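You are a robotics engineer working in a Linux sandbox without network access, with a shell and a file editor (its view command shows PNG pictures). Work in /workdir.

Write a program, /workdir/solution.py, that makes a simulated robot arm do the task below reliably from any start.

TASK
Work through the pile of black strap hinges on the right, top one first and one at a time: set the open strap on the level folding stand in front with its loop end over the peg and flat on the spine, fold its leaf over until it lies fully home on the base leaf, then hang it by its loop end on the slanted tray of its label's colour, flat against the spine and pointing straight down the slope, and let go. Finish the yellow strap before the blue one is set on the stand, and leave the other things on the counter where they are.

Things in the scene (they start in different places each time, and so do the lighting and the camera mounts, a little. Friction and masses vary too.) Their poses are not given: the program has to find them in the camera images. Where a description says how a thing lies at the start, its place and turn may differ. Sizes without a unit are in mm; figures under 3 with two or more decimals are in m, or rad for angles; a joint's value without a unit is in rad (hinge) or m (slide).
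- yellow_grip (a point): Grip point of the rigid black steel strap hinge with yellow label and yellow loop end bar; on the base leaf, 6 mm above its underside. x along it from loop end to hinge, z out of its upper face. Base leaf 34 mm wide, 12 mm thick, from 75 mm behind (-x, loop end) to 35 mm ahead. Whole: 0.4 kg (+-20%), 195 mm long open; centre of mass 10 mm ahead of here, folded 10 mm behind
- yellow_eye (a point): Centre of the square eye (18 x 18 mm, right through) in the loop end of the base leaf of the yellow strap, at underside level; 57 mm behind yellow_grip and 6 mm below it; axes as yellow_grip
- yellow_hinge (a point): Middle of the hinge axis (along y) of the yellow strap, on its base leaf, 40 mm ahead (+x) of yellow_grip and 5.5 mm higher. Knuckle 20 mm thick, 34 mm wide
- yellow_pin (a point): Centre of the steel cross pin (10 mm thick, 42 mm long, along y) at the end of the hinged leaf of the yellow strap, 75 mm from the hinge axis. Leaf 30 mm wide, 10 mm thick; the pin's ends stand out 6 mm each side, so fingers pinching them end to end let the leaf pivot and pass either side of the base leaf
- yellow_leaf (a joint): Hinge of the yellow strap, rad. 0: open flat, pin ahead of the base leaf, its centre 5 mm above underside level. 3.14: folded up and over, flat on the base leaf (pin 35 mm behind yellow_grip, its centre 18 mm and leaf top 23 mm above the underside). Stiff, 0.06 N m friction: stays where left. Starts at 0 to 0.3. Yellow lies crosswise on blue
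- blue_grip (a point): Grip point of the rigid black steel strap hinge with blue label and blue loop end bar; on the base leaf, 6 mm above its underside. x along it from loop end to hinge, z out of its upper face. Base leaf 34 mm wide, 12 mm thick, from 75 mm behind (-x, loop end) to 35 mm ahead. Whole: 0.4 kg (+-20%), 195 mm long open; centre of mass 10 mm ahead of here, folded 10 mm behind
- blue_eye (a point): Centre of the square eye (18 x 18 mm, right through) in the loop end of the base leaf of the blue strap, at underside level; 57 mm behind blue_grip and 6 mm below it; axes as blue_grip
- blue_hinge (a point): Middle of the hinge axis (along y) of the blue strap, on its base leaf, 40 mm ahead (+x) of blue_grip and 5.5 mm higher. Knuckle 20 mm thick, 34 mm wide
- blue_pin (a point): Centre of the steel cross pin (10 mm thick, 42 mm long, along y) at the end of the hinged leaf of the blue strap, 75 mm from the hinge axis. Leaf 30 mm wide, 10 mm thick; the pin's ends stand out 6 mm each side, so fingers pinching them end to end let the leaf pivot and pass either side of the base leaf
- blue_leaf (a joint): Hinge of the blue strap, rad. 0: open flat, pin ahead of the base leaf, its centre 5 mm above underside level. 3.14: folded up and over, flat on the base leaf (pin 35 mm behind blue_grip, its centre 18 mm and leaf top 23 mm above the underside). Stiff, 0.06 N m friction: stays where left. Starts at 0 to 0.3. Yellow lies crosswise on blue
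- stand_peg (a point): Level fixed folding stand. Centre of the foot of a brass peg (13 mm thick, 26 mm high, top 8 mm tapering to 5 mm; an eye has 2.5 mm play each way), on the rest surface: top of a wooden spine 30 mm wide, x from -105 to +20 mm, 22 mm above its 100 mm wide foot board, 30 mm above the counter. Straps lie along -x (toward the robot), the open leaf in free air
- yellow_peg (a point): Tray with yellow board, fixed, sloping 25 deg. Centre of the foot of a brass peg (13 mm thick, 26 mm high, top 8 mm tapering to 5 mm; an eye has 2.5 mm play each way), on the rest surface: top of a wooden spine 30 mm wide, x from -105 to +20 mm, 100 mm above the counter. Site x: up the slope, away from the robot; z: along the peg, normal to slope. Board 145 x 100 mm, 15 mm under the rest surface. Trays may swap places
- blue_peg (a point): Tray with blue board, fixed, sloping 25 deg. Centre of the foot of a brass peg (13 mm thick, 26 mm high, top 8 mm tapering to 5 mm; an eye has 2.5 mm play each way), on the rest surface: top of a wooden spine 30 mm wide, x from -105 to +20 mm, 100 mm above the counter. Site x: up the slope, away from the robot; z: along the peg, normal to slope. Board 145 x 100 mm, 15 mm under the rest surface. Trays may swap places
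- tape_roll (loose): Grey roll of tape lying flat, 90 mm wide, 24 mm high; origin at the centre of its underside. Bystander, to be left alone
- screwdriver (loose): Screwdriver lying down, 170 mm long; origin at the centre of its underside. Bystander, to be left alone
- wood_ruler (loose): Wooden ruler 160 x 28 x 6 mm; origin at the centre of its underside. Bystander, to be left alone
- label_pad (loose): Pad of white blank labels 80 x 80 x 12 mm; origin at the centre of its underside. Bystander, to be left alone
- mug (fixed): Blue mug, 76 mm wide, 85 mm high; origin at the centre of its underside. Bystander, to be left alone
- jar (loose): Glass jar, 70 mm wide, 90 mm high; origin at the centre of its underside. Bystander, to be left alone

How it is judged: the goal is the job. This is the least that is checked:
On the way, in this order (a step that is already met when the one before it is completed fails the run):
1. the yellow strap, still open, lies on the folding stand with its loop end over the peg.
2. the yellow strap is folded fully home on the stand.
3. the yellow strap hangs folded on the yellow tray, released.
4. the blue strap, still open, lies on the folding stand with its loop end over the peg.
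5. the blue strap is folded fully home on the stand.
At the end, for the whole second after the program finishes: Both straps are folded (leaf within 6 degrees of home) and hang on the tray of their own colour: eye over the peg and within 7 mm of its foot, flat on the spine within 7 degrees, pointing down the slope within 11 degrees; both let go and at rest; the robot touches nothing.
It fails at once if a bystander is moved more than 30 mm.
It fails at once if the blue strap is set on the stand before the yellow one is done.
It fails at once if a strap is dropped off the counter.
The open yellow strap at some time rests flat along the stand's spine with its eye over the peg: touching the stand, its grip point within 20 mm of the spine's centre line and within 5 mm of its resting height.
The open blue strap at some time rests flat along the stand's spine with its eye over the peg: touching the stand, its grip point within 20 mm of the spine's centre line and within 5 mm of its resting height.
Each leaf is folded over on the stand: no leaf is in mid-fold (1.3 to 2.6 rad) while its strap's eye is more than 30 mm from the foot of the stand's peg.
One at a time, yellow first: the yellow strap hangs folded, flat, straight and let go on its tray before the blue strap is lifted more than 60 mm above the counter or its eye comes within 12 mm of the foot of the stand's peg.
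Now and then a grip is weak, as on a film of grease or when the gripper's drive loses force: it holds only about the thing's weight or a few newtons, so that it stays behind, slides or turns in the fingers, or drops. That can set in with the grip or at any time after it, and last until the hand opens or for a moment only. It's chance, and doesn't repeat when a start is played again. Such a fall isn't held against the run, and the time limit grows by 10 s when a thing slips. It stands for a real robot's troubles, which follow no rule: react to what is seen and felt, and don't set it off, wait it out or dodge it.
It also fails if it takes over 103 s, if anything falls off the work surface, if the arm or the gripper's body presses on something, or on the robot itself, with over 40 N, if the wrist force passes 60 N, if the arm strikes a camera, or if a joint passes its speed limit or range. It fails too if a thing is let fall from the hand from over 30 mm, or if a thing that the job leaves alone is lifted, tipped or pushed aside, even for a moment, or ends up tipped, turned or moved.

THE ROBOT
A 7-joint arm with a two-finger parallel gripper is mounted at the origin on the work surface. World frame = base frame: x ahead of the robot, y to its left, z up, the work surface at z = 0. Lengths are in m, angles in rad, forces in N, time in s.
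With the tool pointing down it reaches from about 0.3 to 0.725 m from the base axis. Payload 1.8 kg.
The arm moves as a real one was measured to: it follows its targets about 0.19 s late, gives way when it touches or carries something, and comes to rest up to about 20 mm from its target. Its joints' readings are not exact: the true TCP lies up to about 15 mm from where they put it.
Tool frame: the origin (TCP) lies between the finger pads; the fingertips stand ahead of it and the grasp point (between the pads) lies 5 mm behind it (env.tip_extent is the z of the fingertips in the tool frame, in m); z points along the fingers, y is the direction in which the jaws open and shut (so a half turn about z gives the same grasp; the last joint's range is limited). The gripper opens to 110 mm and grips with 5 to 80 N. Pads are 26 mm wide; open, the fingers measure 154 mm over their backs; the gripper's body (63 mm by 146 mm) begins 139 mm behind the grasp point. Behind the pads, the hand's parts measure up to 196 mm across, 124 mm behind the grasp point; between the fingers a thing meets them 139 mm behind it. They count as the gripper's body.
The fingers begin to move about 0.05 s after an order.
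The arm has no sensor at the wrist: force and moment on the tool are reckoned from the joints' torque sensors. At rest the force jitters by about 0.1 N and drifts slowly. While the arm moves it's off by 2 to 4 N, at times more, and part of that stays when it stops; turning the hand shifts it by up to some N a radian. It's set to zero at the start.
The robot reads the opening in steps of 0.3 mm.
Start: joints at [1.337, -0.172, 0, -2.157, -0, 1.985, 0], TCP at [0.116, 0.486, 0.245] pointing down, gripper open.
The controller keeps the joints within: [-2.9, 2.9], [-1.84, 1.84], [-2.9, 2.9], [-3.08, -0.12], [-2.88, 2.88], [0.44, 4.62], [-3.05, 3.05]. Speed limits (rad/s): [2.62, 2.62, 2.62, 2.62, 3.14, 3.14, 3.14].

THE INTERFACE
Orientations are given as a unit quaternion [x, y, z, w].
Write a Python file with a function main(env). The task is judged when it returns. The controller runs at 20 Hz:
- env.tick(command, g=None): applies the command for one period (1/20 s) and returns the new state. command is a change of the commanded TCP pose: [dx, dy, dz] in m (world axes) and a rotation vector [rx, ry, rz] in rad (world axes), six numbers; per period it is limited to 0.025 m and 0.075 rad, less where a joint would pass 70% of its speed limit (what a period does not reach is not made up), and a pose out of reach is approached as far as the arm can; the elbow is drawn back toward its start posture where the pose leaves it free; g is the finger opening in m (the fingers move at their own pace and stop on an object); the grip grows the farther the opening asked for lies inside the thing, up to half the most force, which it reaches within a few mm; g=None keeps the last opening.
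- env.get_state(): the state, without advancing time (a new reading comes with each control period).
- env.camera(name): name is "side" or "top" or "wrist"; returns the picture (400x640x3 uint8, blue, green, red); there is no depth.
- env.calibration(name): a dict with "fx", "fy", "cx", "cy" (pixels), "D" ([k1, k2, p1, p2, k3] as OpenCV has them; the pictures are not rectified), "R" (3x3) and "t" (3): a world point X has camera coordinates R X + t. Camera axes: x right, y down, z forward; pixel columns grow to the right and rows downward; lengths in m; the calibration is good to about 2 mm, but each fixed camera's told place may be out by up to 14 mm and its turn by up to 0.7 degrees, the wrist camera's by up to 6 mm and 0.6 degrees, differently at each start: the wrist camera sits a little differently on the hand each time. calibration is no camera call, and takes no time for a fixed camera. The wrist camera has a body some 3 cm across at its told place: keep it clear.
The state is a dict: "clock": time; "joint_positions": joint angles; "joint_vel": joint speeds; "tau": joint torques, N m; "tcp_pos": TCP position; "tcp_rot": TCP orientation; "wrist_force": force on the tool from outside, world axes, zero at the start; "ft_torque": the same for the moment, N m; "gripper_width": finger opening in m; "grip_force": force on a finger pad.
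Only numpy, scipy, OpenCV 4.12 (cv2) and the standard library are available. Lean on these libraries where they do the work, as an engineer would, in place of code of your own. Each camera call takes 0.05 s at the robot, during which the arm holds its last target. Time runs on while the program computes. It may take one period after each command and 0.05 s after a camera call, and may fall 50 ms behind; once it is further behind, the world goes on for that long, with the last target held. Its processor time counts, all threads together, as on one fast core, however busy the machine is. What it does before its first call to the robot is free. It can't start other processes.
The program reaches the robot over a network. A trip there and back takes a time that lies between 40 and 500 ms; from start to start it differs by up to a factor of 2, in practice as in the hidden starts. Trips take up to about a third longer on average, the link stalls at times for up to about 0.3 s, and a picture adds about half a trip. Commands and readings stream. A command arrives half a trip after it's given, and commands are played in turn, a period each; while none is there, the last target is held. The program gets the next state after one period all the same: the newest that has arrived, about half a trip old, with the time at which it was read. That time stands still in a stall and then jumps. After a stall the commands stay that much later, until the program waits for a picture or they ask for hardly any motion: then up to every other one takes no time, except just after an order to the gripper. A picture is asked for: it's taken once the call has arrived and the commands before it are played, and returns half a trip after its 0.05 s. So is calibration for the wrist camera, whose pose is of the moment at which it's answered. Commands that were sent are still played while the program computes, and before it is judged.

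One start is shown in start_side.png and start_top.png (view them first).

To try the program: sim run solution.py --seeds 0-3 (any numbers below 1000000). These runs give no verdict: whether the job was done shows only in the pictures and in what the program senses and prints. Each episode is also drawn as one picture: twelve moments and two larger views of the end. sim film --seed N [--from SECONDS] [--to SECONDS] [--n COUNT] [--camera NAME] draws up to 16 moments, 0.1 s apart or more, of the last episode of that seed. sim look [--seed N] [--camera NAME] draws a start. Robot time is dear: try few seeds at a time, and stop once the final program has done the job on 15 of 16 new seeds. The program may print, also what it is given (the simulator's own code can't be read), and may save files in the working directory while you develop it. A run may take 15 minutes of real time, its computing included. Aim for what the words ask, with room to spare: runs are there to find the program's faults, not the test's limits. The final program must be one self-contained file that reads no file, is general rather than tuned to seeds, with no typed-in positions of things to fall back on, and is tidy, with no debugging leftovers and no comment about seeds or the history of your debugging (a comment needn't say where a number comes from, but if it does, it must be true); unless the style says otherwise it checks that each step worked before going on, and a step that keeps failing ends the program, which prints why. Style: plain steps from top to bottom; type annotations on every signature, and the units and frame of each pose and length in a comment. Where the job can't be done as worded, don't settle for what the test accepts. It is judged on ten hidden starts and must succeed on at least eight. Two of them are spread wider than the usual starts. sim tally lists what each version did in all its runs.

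View /workdir/start_side.png

View /workdir/start_top.png

```bash
cd /workdir; ls -la; sim --help; sim run --help; sim look --help; sim film --help; nproc; python3 -V
```

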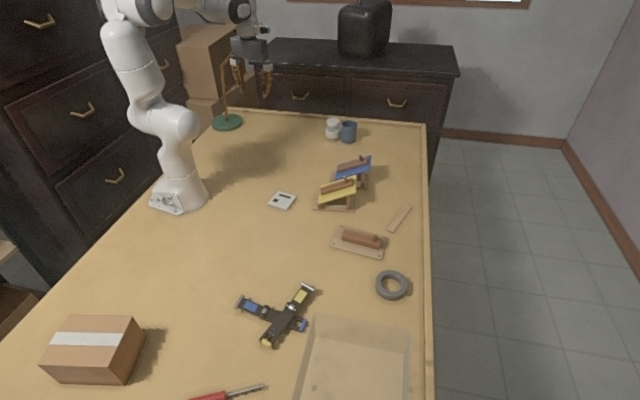

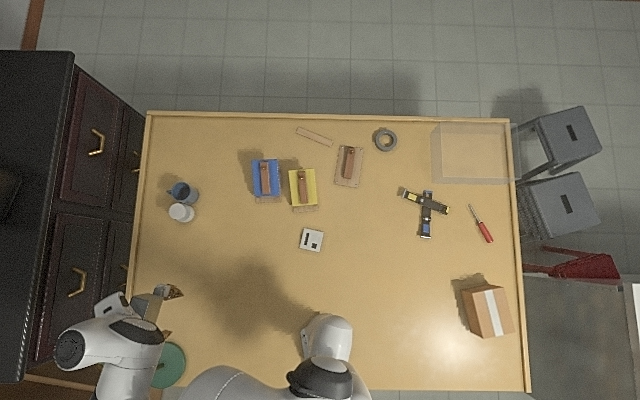

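```text
total 712
drwxr-xr-x  3 agent agent   4096 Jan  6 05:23 .
drwxr-xr-x 23 root  root    4096 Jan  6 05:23 ..
drwxr-xr-x  2 agent agent   4096 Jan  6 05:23 pics
-rw-r--r--  1 agent agent 323141 Jan  1  1970 start_side.png
-rw-r--r--  1 agent agent 390089 Jan  1  1970 start_top.png
usage: sim [-h] {run,look,film,tally} ...

positional arguments:
  {run,look,film,tally}

options:
  -h, --help            show this help message and exit
usage: sim run [-h] [--seeds SEEDS] [--film] program

positional arguments:
  program

options:
  -h, --help     show this help message and exit
  --seeds SEEDS
  --film
usage: sim look [-h] [--seed SEED] [--camera CAMERA]

options:
  -h, --help       show this help message and exit
  --seed SEED
  --camera CAMERA
usage: sim film [-h] [--seed SEED] [--from START] [--to STOP] [--n N]
                [--camera CAMERA]

options:
  -h, --help       show this help message and exit
  --seed SEED
  --from START
  --to STOP
  --n N
  --camera CAMERA
4
Python 3.13.15
```

```bash
cd /workdir; for s in 0 1 2 3 4 5; do sim look --seed $s --camera top; done; sim look --seed 0 --camera wrist; sim look --seed 0 --camera side; ls pics; sim tally; python3 -c "import cv2,scipy,numpy;print(cv2.__version__,scipy.__version__,numpy.__version__)"; pip list 2>/dev/null
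```

```text
picture: /workdir/pics/look_1.png
picture: /workdir/pics/look_2.png
picture: /workdir/pics/look_3.png
picture: /workdir/pics/look_4.png
picture: /workdir/pics/look_5.png
picture: /workdir/pics/look_6.png
picture: /workdir/pics/look_7.png
picture: /workdir/pics/look_8.png
look_1.png
look_2.png
look_3.png
look_4.png
look_5.png
look_6.png
look_7.png
look_8.png
no runs yet
4.12.0 1.16.1 2.3.5
```

```bash
cd /workdir; python3 -c "
import cv2,numpy as np
ims=[cv2.imread(f'pics/look_{i}.png') for i in range(1,9)]
print([i.shape for i in ims])
cv2.imwrite('m.png',np.vstack([np.hstack(ims[i:i+2]) for i in range(0,8,2)]))"
```

View /workdir/m.png

```text
[(400, 640, 3), (400, 640, 3), (400, 640, 3), (400, 640, 3), (400, 640, 3), (400, 640, 3), (400, 640, 3), (400, 640, 3)]
```

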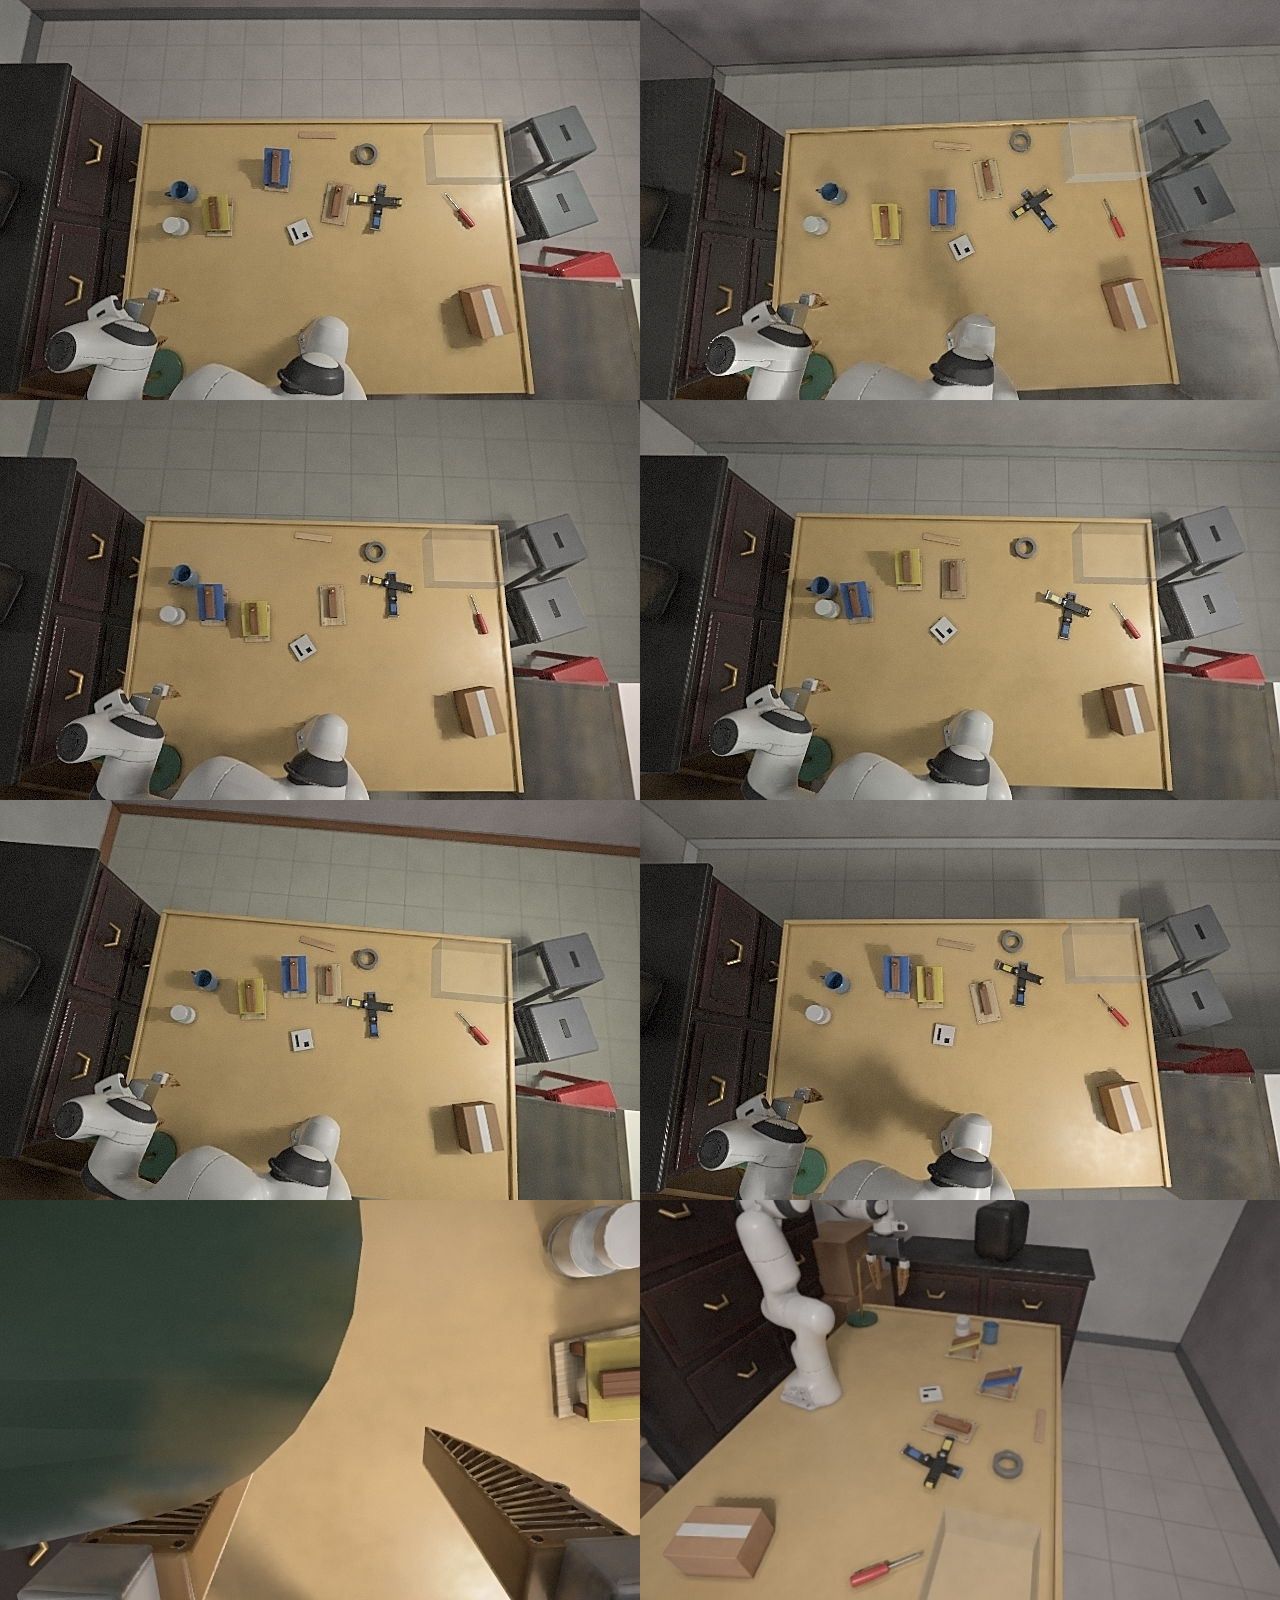

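```bash
cd /workdir; mkdir -p d; cat > probe.py <<'E'
import numpy as np, cv2, pickle, time
from scipy.spatial.transform import Rotation as Rot
def main(env):
    np.set_printoptions(precision=4,suppress=True)
    s=env.get_state(); print(s, env.tip_extent, [a for a in dir(env) if a[0]!='_'])
    for n in ['top','side','wrist']:
        c=env.calibration(n); print(n,c, -np.array(c['R']).T@c['t'], env.get_state()['clock'])
    R=Rot.from_quat(s['tcp_rot']).as_matrix(); print(R)
    Rc=np.array(c['R']); print('cam in tool',R.T@Rc.T, R.T@(-Rc.T@c['t']-s['tcp_pos']))
    for n in ['top','side','wrist']:
        im=env.camera(n); print(env.get_state()['clock']); cv2.imwrite(f'd/p_{n}.png',im)
E
sim run probe.py --seeds 0; python3 -c "
import cv2
im=cv2.imread('start_side.png'); cv2.imwrite('m.png',cv2.resize(im[0:360,130:450],None,fx=3.5,fy=3.5,interpolation=cv2.INTER_CUBIC))"
```

View /workdir/m.png

```text
seed 0: ran (2.37 s)
  peaks (forces smoothed over 0.04 s; joint_speed as a share of its limit): {'wrist_N': 0.06, 'joint_speed': 0.0}
  printed:
    {'clock': 0.0, 'joint_positions': array([ 1.337 , -0.1655,  0.    , -2.1572,  0.    ,  1.9855,  0.    ]), 'joint_vel': array([-0.0007, -0.0004, -0.0004, -0.0002,  0.0002,  0.001 ,  0.0002]), 'tau': array([ -0.0086, -28.0694,  -0.1683,  25.7116,   0.7614,   2.7743,
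             0.0452]), 'tcp_pos': array([0.1157, 0.4858, 0.2418]), 'tcp_rot': array([ 0.7847,  0.6198, -0.0025,  0.0019]), 'wrist_force': array([0., 0., 0.]), 'ft_torque': array([-0.0015, -0.001 , -0.0023]), 'grip_force': 0.0, 'gripper_width': 0.11056500000000001} 0.014 ['PlanningError', 'calibration', 'camera', 'get_state', 'tick', 'tip_extent']
    top {'fx': 315.9533705791109, 'fy': 315.9533705791109, 'cx': 323.69313970989225, 'cy': 198.5716278832468, 'D': array([-0.0087,  0.    ,  0.    ,  0.    ,  0.    ]), 'R': array([[-0.013 , -0.9999,  0.0008],
           [-0.9814,  0.0126, -0.1917],
           [ 0.1916, -0.0033, -0.9815]]), 't': array([0.0024, 0.5307, 1.1981])} [ 0.2913 -0.0003  1.2776] 0.0
    side {'fx': 337.8459887727857, 'fy': 337.8459887727857, 'cx': 317.05180861049774, 'cy': 197.75873609961295, 'D': array([-0.02,  0.  ,  0.  ,  0.  ,  0.  ]), 'R': array([[ 0.9746,  0.224 ,  0.0029],
           [ 0.1435, -0.6145, -0.7758],
           [-0.172 ,  0.7565, -0.631 ]]), 't': array([-0.5044, -0.0085,  1.2796])} [ 0.7129 -0.8602  0.8022] 0.0
    wrist {'fx': 359.5175133106557, 'fy': 359.5175133106557, 'cx': 320.9938025325124, 'cy': 200.50643586208753, 'D': array([-0.0628,  0.    ,  0.    ,  0.    ,  0.    ]), 'R': array([[ 0.9726, -0.2326, -0.0012],
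           [-0.2243, -0.9393,  0.2597],
           [-0.0615, -0.2523, -0.9657]]), 't': array([0.0115, 0.4493, 0.5849])} [0.1255 0.5723 0.4481] 0.0833
    [[ 0.2317  0.9728 -0.0015]
     [ 0.9728 -0.2317 -0.0061]
     [-0.0063  0.     -1.    ]]
    cam in tool [[-0.0009 -0.9673 -0.2537]
     [ 1.     -0.0006 -0.0014]
     [ 0.0012 -0.2537  0.9673]] [ 0.0851 -0.0105 -0.2068]
    0.3917
    0.7
    0.975
1 run
```

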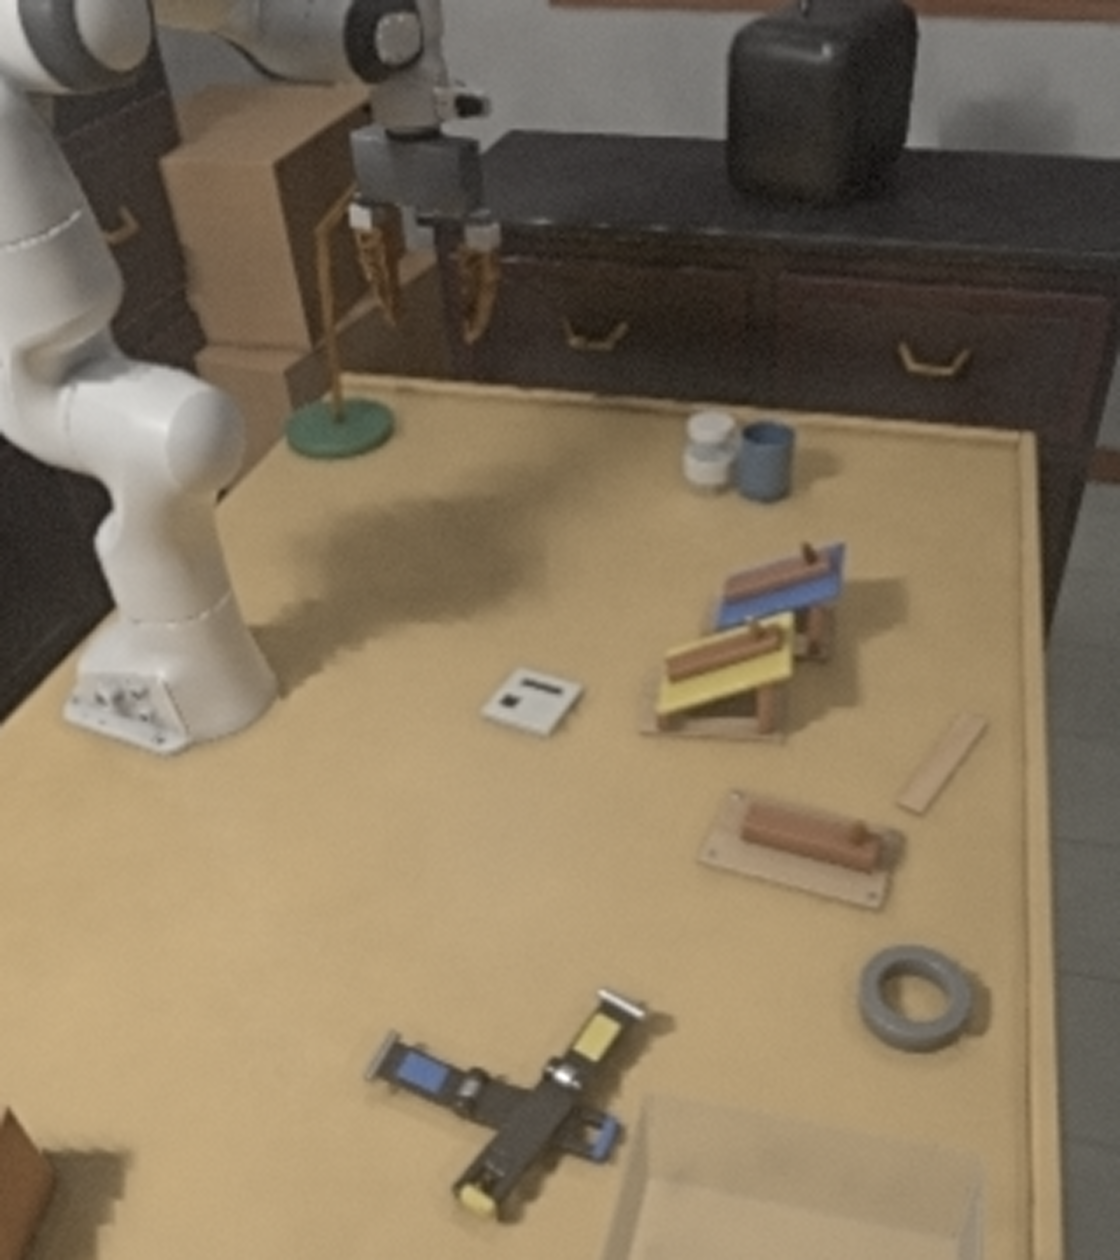

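```bash
cd /workdir; cat > probe.py <<'E'
import numpy as np, cv2, pickle, time
from scipy.spatial.transform import Rotation as Rot
def main(env):
    np.set_printoptions(precision=4,suppress=True)
    s=env.get_state(); c=env.calibration('top')
    def bp(u,v,z):
        R=c['R'];o=-R.T@c['t'];d=R.T@np.array([(u-c['cx'])/c['fx'],(v-c['cy'])/c['fy'],1]);return o+d*(z-o[2])/d[2]
    P=s['tcp_pos'].copy(); Q=Rot.from_quat(s['tcp_rot']); log=[];shots=[]
    def down(yaw,pitch=0): return Rot.from_euler('z',yaw)*Rot.from_euler('y',-pitch)*Rot.from_euler('x',np.pi)
    def tick(p,q,g=None):
        nonlocal P,Q
        s=env.tick(np.r_[p-P,(q*Q.inv()).as_rotvec()],g);P=p;Q=q;log.append((P,Q.as_quat(),s));return s
    def go(p,q,g=None,w=20):
        p=np.array(p,float);p0,q0=P,Q;rv=(q*q0.inv()).as_rotvec()
        n=int(max(np.linalg.norm(p-p0)/0.012,np.linalg.norm(rv)/0.04,10))
        for i in range(1,n+1):
            u=(1-np.cos(np.pi*i/n))/2;tick(p0+(p-p0)*u,Rot.from_rotvec(rv*u)*q0,g)
        for i in range(w): s=tick(P,Q,g)
        print('%.2f'%s['clock'],p,(s['tcp_pos']-p)*1e3,np.degrees((Rot.from_quat(s['tcp_rot'])*q.inv()).as_rotvec()),s['wrist_force'],s['gripper_width'])
    def shot(n):
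        im=env.camera('wrist');k=env.calibration('wrist');s=env.get_state();cv2.imwrite(f'd/q_{len(shots)}.png',im);shots.append((im,k,s))
        R=Rot.from_quat(s['tcp_rot']).as_matrix();print('   cam',R.T@(-k['R'].T@k['t']-s['tcp_pos']),Rot.from_matrix(k['R']@R).as_rotvec())
    pile=bp(378,203,.02);st=bp(337,202,.03);tb=bp(277,168,.08);ty=bp(217,215,.08)
    go([.3,.35,.25],down(.6),w=0)
    go(ty+[-.03,0,.12],down(0));shot(0)
    go(tb+[-.03,0,.08],down(0,.436));shot(0)
    go(tb+[-.03,0,.12],down(0));shot(0)
    go(st+[-.03,0,.12],down(0));shot(0)
    go(st+[-.0,0,.05],down(0),.06);shot(0)
    go(pile+[-.03,0,.12],down(0),.034);shot(0)
    go(pile+[0,0,.05],down(0),0.0);shot(0)
    go(pile+[0,0,.05],down(-1.57),0.07);shot(0)
    for d in ([.003,0,0],[.003,0,0],[-.003,0,0],[-.003,0,0],[0,.003,0],[0,.003,0],[0,-.003,0],[0,-.003,0],[0,0,.003],[0,0,.003],[0,0,-.003],[0,0,-.003]):
        go(P+d,Q,w=12)
    pickle.dump((log,shots),open('d/probe.pk','wb'))
E
sim run probe.py --seeds 0; python3 -c "
import cv2,numpy as np
ims=[cv2.imread(f'd/q_{i}.png') for i in range(8)]
cv2.imwrite('m.png',np.vstack([np.hstack(ims[i:i+2]) for i in range(0,8,2)]))"
```

View /workdir/m.png

```text
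seed 0: stopped at 0.95 s: the program stopped with an error, or used up its computing time (0.95 s)
  peaks (forces smoothed over 0.04 s; joint_speed as a share of its limit): {'wrist_N': 2.26, 'joint_speed': 0.19}
  printed:
    Traceback (most recent call last):
      File "/workdir/probe.py", line 24, in main
        go([.3,.35,.25],down(.6),w=0)
        ~~^^^^^^^^^^^^^^^^^^^^^^^^^^^
      File "/workdir/probe.py", line 19, in go
        print('%.2f'%s['clock'],p,(s['tcp_pos']-p)*1e3,np.degrees((Rot.from_quat(s['tcp_rot'])*q.inv()).as_rotvec()),s['wrist_force'],s['gripper_width'])
                     ^
    UnboundLocalError: cannot access local variable 's' where it is not associated with a value
seed 0 drawn, picture: /workdir/pics/film_2_0.png
1 run
[ WARN:0@0.009] global loadsave.cpp:275 findDecoder imread_('d/q_0.png'): can't open/read file: check file path/integrity
[ WARN:0@0.009] global loadsave.cpp:275 findDecoder imread_('d/q_1.png'): can't open/read file: check file path/integrity
[ WARN:0@0.009] global loadsave.cpp:275 findDecoder imread_('d/q_2.png'): can't open/read file: check file path/integrity
[ WARN:0@0.009] global loadsave.cpp:275 findDecoder imread_('d/q_3.png'): can't open/read file: check file path/integrity
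[ WARN:0@0.009] global loadsave.cpp:275 findDecoder imread_('d/q_4.png'): can't open/read file: check file path/integrity
[ WARN:0@0.009] global loadsave.cpp:275 findDecoder imread_('d/q_5.png'): can't open/read file: check file path/integrity
[ WARN:0@0.009] global loadsave.cpp:275 findDecoder imread_('d/q_6.png'): can't open/read file: check file path/integrity
[ WARN:0@0.009] global loadsave.cpp:275 findDecoder imread_('d/q_7.png'): can't open/read file: check file path/integrity
Traceback (most recent call last):
  File "<string>", line 4, in <module>
    cv2.imwrite('m.png',np.vstack([np.hstack(ims[i:i+2]) for i in range(0,8,2)]))
    ~~~~~~~~~~~^^^^^^^^^^^^^^^^^^^^^^^^^^^^^^^^^^^^^^^^^^^^^^^^^^^^^^^^^^^^^^^^^^
cv2.error: OpenCV(4.12.0) :-1: error: (-5:Bad argument) in function 'imwrite'
> Overload resolution failed:
>  - img data type = object is not supported
>  - Expected Ptr<cv::UMat> for argument 'img'
```

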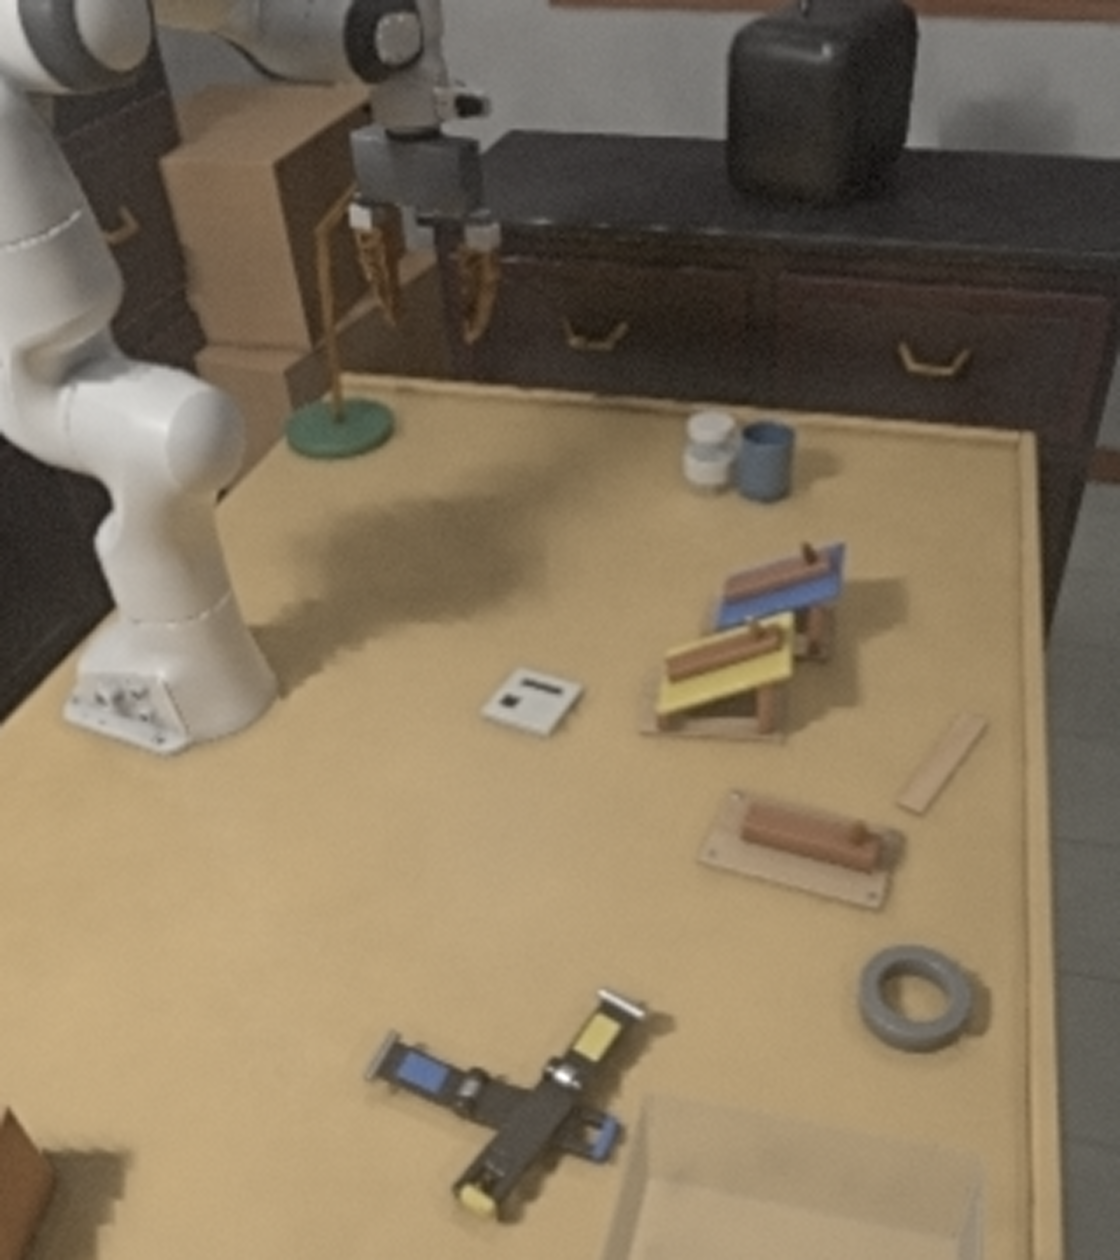

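```bash
cd /workdir; sed -i 's/down(.6),w=0/down(.6),w=1/' probe.py; sim run probe.py --seeds 0; python3 -c "
import cv2,numpy as np
ims=[cv2.imread(f'd/q_{i}.png') for i in range(8)]
cv2.imwrite('m.png',np.vstack([np.hstack(ims[i:i+2]) for i in range(0,8,2)]))"
```

View /workdir/m.png

```text
seed 0: ran (34.63 s)
  peaks (forces smoothed over 0.04 s; joint_speed as a share of its limit): {'wrist_N': 2.91, 'joint_speed': 0.63}
  printed:
    0.91 [0.3  0.35 0.25] [-45.2729  49.0117  -5.6798] [ 0.2315  0.6004 13.384 ] [ 3.2321 -2.3737 -0.5903] 0.11056500000000001
    2.67 [0.4364 0.4043 0.2   ] [ 1.0679 -2.293  -5.6305] [-0.4973 -0.7409  1.2287] [ 5.7357 -6.6802 -1.482 ] 0.11056500000000001
       cam [ 0.0851 -0.0105 -0.2068] [ 0.2004  0.2024 -1.5622]
    5.33 [0.6201 0.1778 0.16  ] [-0.8992  2.3833 -4.305 ] [ 0.2731  0.6477 -1.2503] [ 4.753  -7.3305  2.1496] 0.11056500000000001
       cam [ 0.0851 -0.0105 -0.2068] [ 0.2004  0.2024 -1.5622]
    7.30 [0.6201 0.1778 0.2   ] [ 1.5922 -0.7557 -5.8525] [-0.5844 -2.12   -0.956 ] [ 6.1201 -6.9463 -0.8618] 0.11056500000000001
       cam [ 0.0851 -0.0105 -0.2068] [ 0.2004  0.2024 -1.5622]
    9.88 [ 0.4902 -0.0577  0.15  ] [ 2.1223  3.5177 -4.7368] [ 0.3718  0.0954 -1.2776] [ 5.7954 -8.1953 -0.2468] 0.11056500000000001
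       cam [ 0.0851 -0.0105 -0.2068] [ 0.2004  0.2024 -1.5622]
    11.82 [ 0.5202 -0.0577  0.08  ] [-4.4052 -0.3989 -5.4401] [-0.7607 -0.4728 -0.9531] [ 5.9255 -6.3942 -0.6043] 0.06006
       cam [ 0.0851 -0.0105 -0.2068] [ 0.2004  0.2024 -1.5622]
    14.03 [ 0.4858 -0.224   0.14  ] [ 2.8128 -2.4401 -6.3388] [-1.0502 -1.3817 -0.5782] [ 5.5361 -6.3545 -0.515 ] 0.034125
       cam [ 0.0851 -0.0105 -0.2068] [ 0.2004  0.2024 -1.5622]
    15.99 [ 0.5158 -0.224   0.07  ] [-4.8524  1.2209 -5.1086] [-0.4202 -0.3556 -0.3628] [ 5.7937 -5.3067 -0.8452] 0.000546
       cam [ 0.0851 -0.0105 -0.2068] [ 0.2004  0.2023 -1.5622]
    19.43 [ 0.5158 -0.224   0.07  ] [-2.8087  2.382  -3.751 ] [-0.8663 -0.3455  0.8553] [ -1.1533 -15.0747  -1.3404] 0.069888
       cam [ 0.0851 -0.0105 -0.2068] [ 0.2004  0.2024 -1.5622]
    21.04 [ 0.5188 -0.224   0.07  ] [-1.9046  4.6345 -3.023 ] [-0.6125 -0.645   0.7362] [ -1.315  -14.3616  -0.3094] 0.069888
    22.15 [ 0.5218 -0.224   0.07  ] [-1.3725  4.4077 -3.1927] [-0.6628 -0.7568  0.7389] [ -1.6271 -13.7828  -0.3131] 0.069888
    23.22 [ 0.5188 -0.224   0.07  ] [ 1.0962  3.1265 -3.2492] [-0.6766 -0.7441  0.7038] [ -1.6754 -14.5598  -0.103 ] 0.069888
    24.32 [ 0.5158 -0.224   0.07  ] [ 3.5862  2.0265 -3.3208] [-0.6828 -0.7318  0.6737] [ -0.6191 -15.1466  -0.8348] 0.069888
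    25.43 [ 0.5158 -0.221   0.07  ] [ 4.7526  1.8515 -3.3772] [-0.6617 -0.7359  0.7263] [ -1.1605 -14.534   -0.5554] 0.069888
    26.56 [ 0.5158 -0.218   0.07  ] [ 5.7374  1.2487 -3.4085] [-0.6527 -0.7375  0.7137] [ -2.1853 -15.5719  -0.3046] 0.069888
    27.63 [ 0.5158 -0.221   0.07  ] [ 4.7112  1.79   -3.4068] [-0.6923 -0.7202  0.4984] [ -1.4585 -14.0275  -0.6254] 0.069888
    28.74 [ 0.5158 -0.224   0.07  ] [ 3.6208  2.2274 -3.4109] [-0.7232 -0.7052  0.2743] [ -0.6098 -14.2701  -0.5873] 0.069888
    29.84 [ 0.5158 -0.224   0.073 ] [ 3.6843  2.3828 -6.4177] [-0.7163 -0.7074  0.3005] [ -0.7738 -14.5188  -0.6551] 0.069888
    30.93 [ 0.5158 -0.224   0.076 ] [ 3.7117  2.4535 -9.4211] [-0.7087 -0.7102  0.3118] [ -0.6032 -14.3289  -0.3922] 0.069888
    32.04 [ 0.5158 -0.224   0.073 ] [ 3.6796  2.3801 -6.4242] [-0.7113 -0.7087  0.318 ] [ -0.4594 -14.3537  -0.3178] 0.069888
    33.14 [ 0.5158 -0.224   0.07  ] [ 3.6509  2.3121 -3.425 ] [-0.7151 -0.7071  0.3224] [ -0.9366 -14.5636   0.1179] 0.069888
seed 0 drawn, picture: /workdir/pics/film_3_0.png
1 run
```

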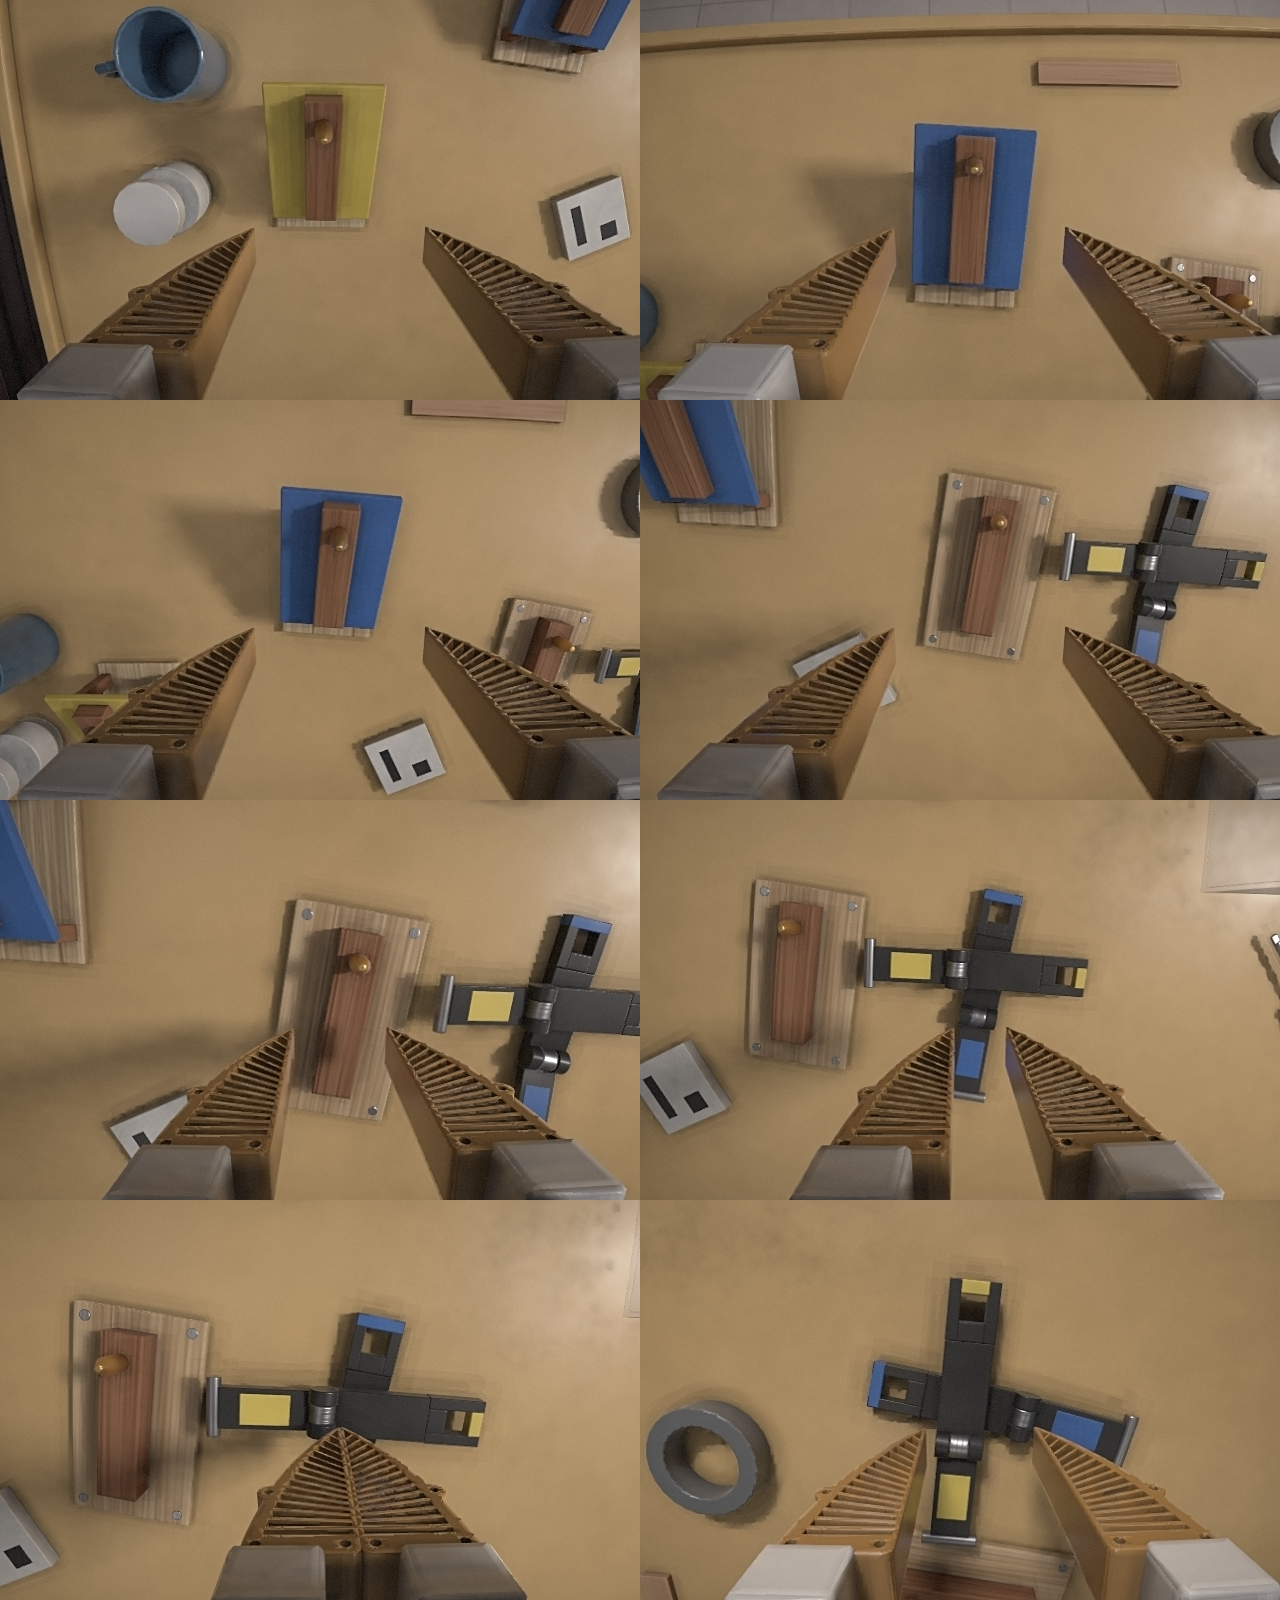

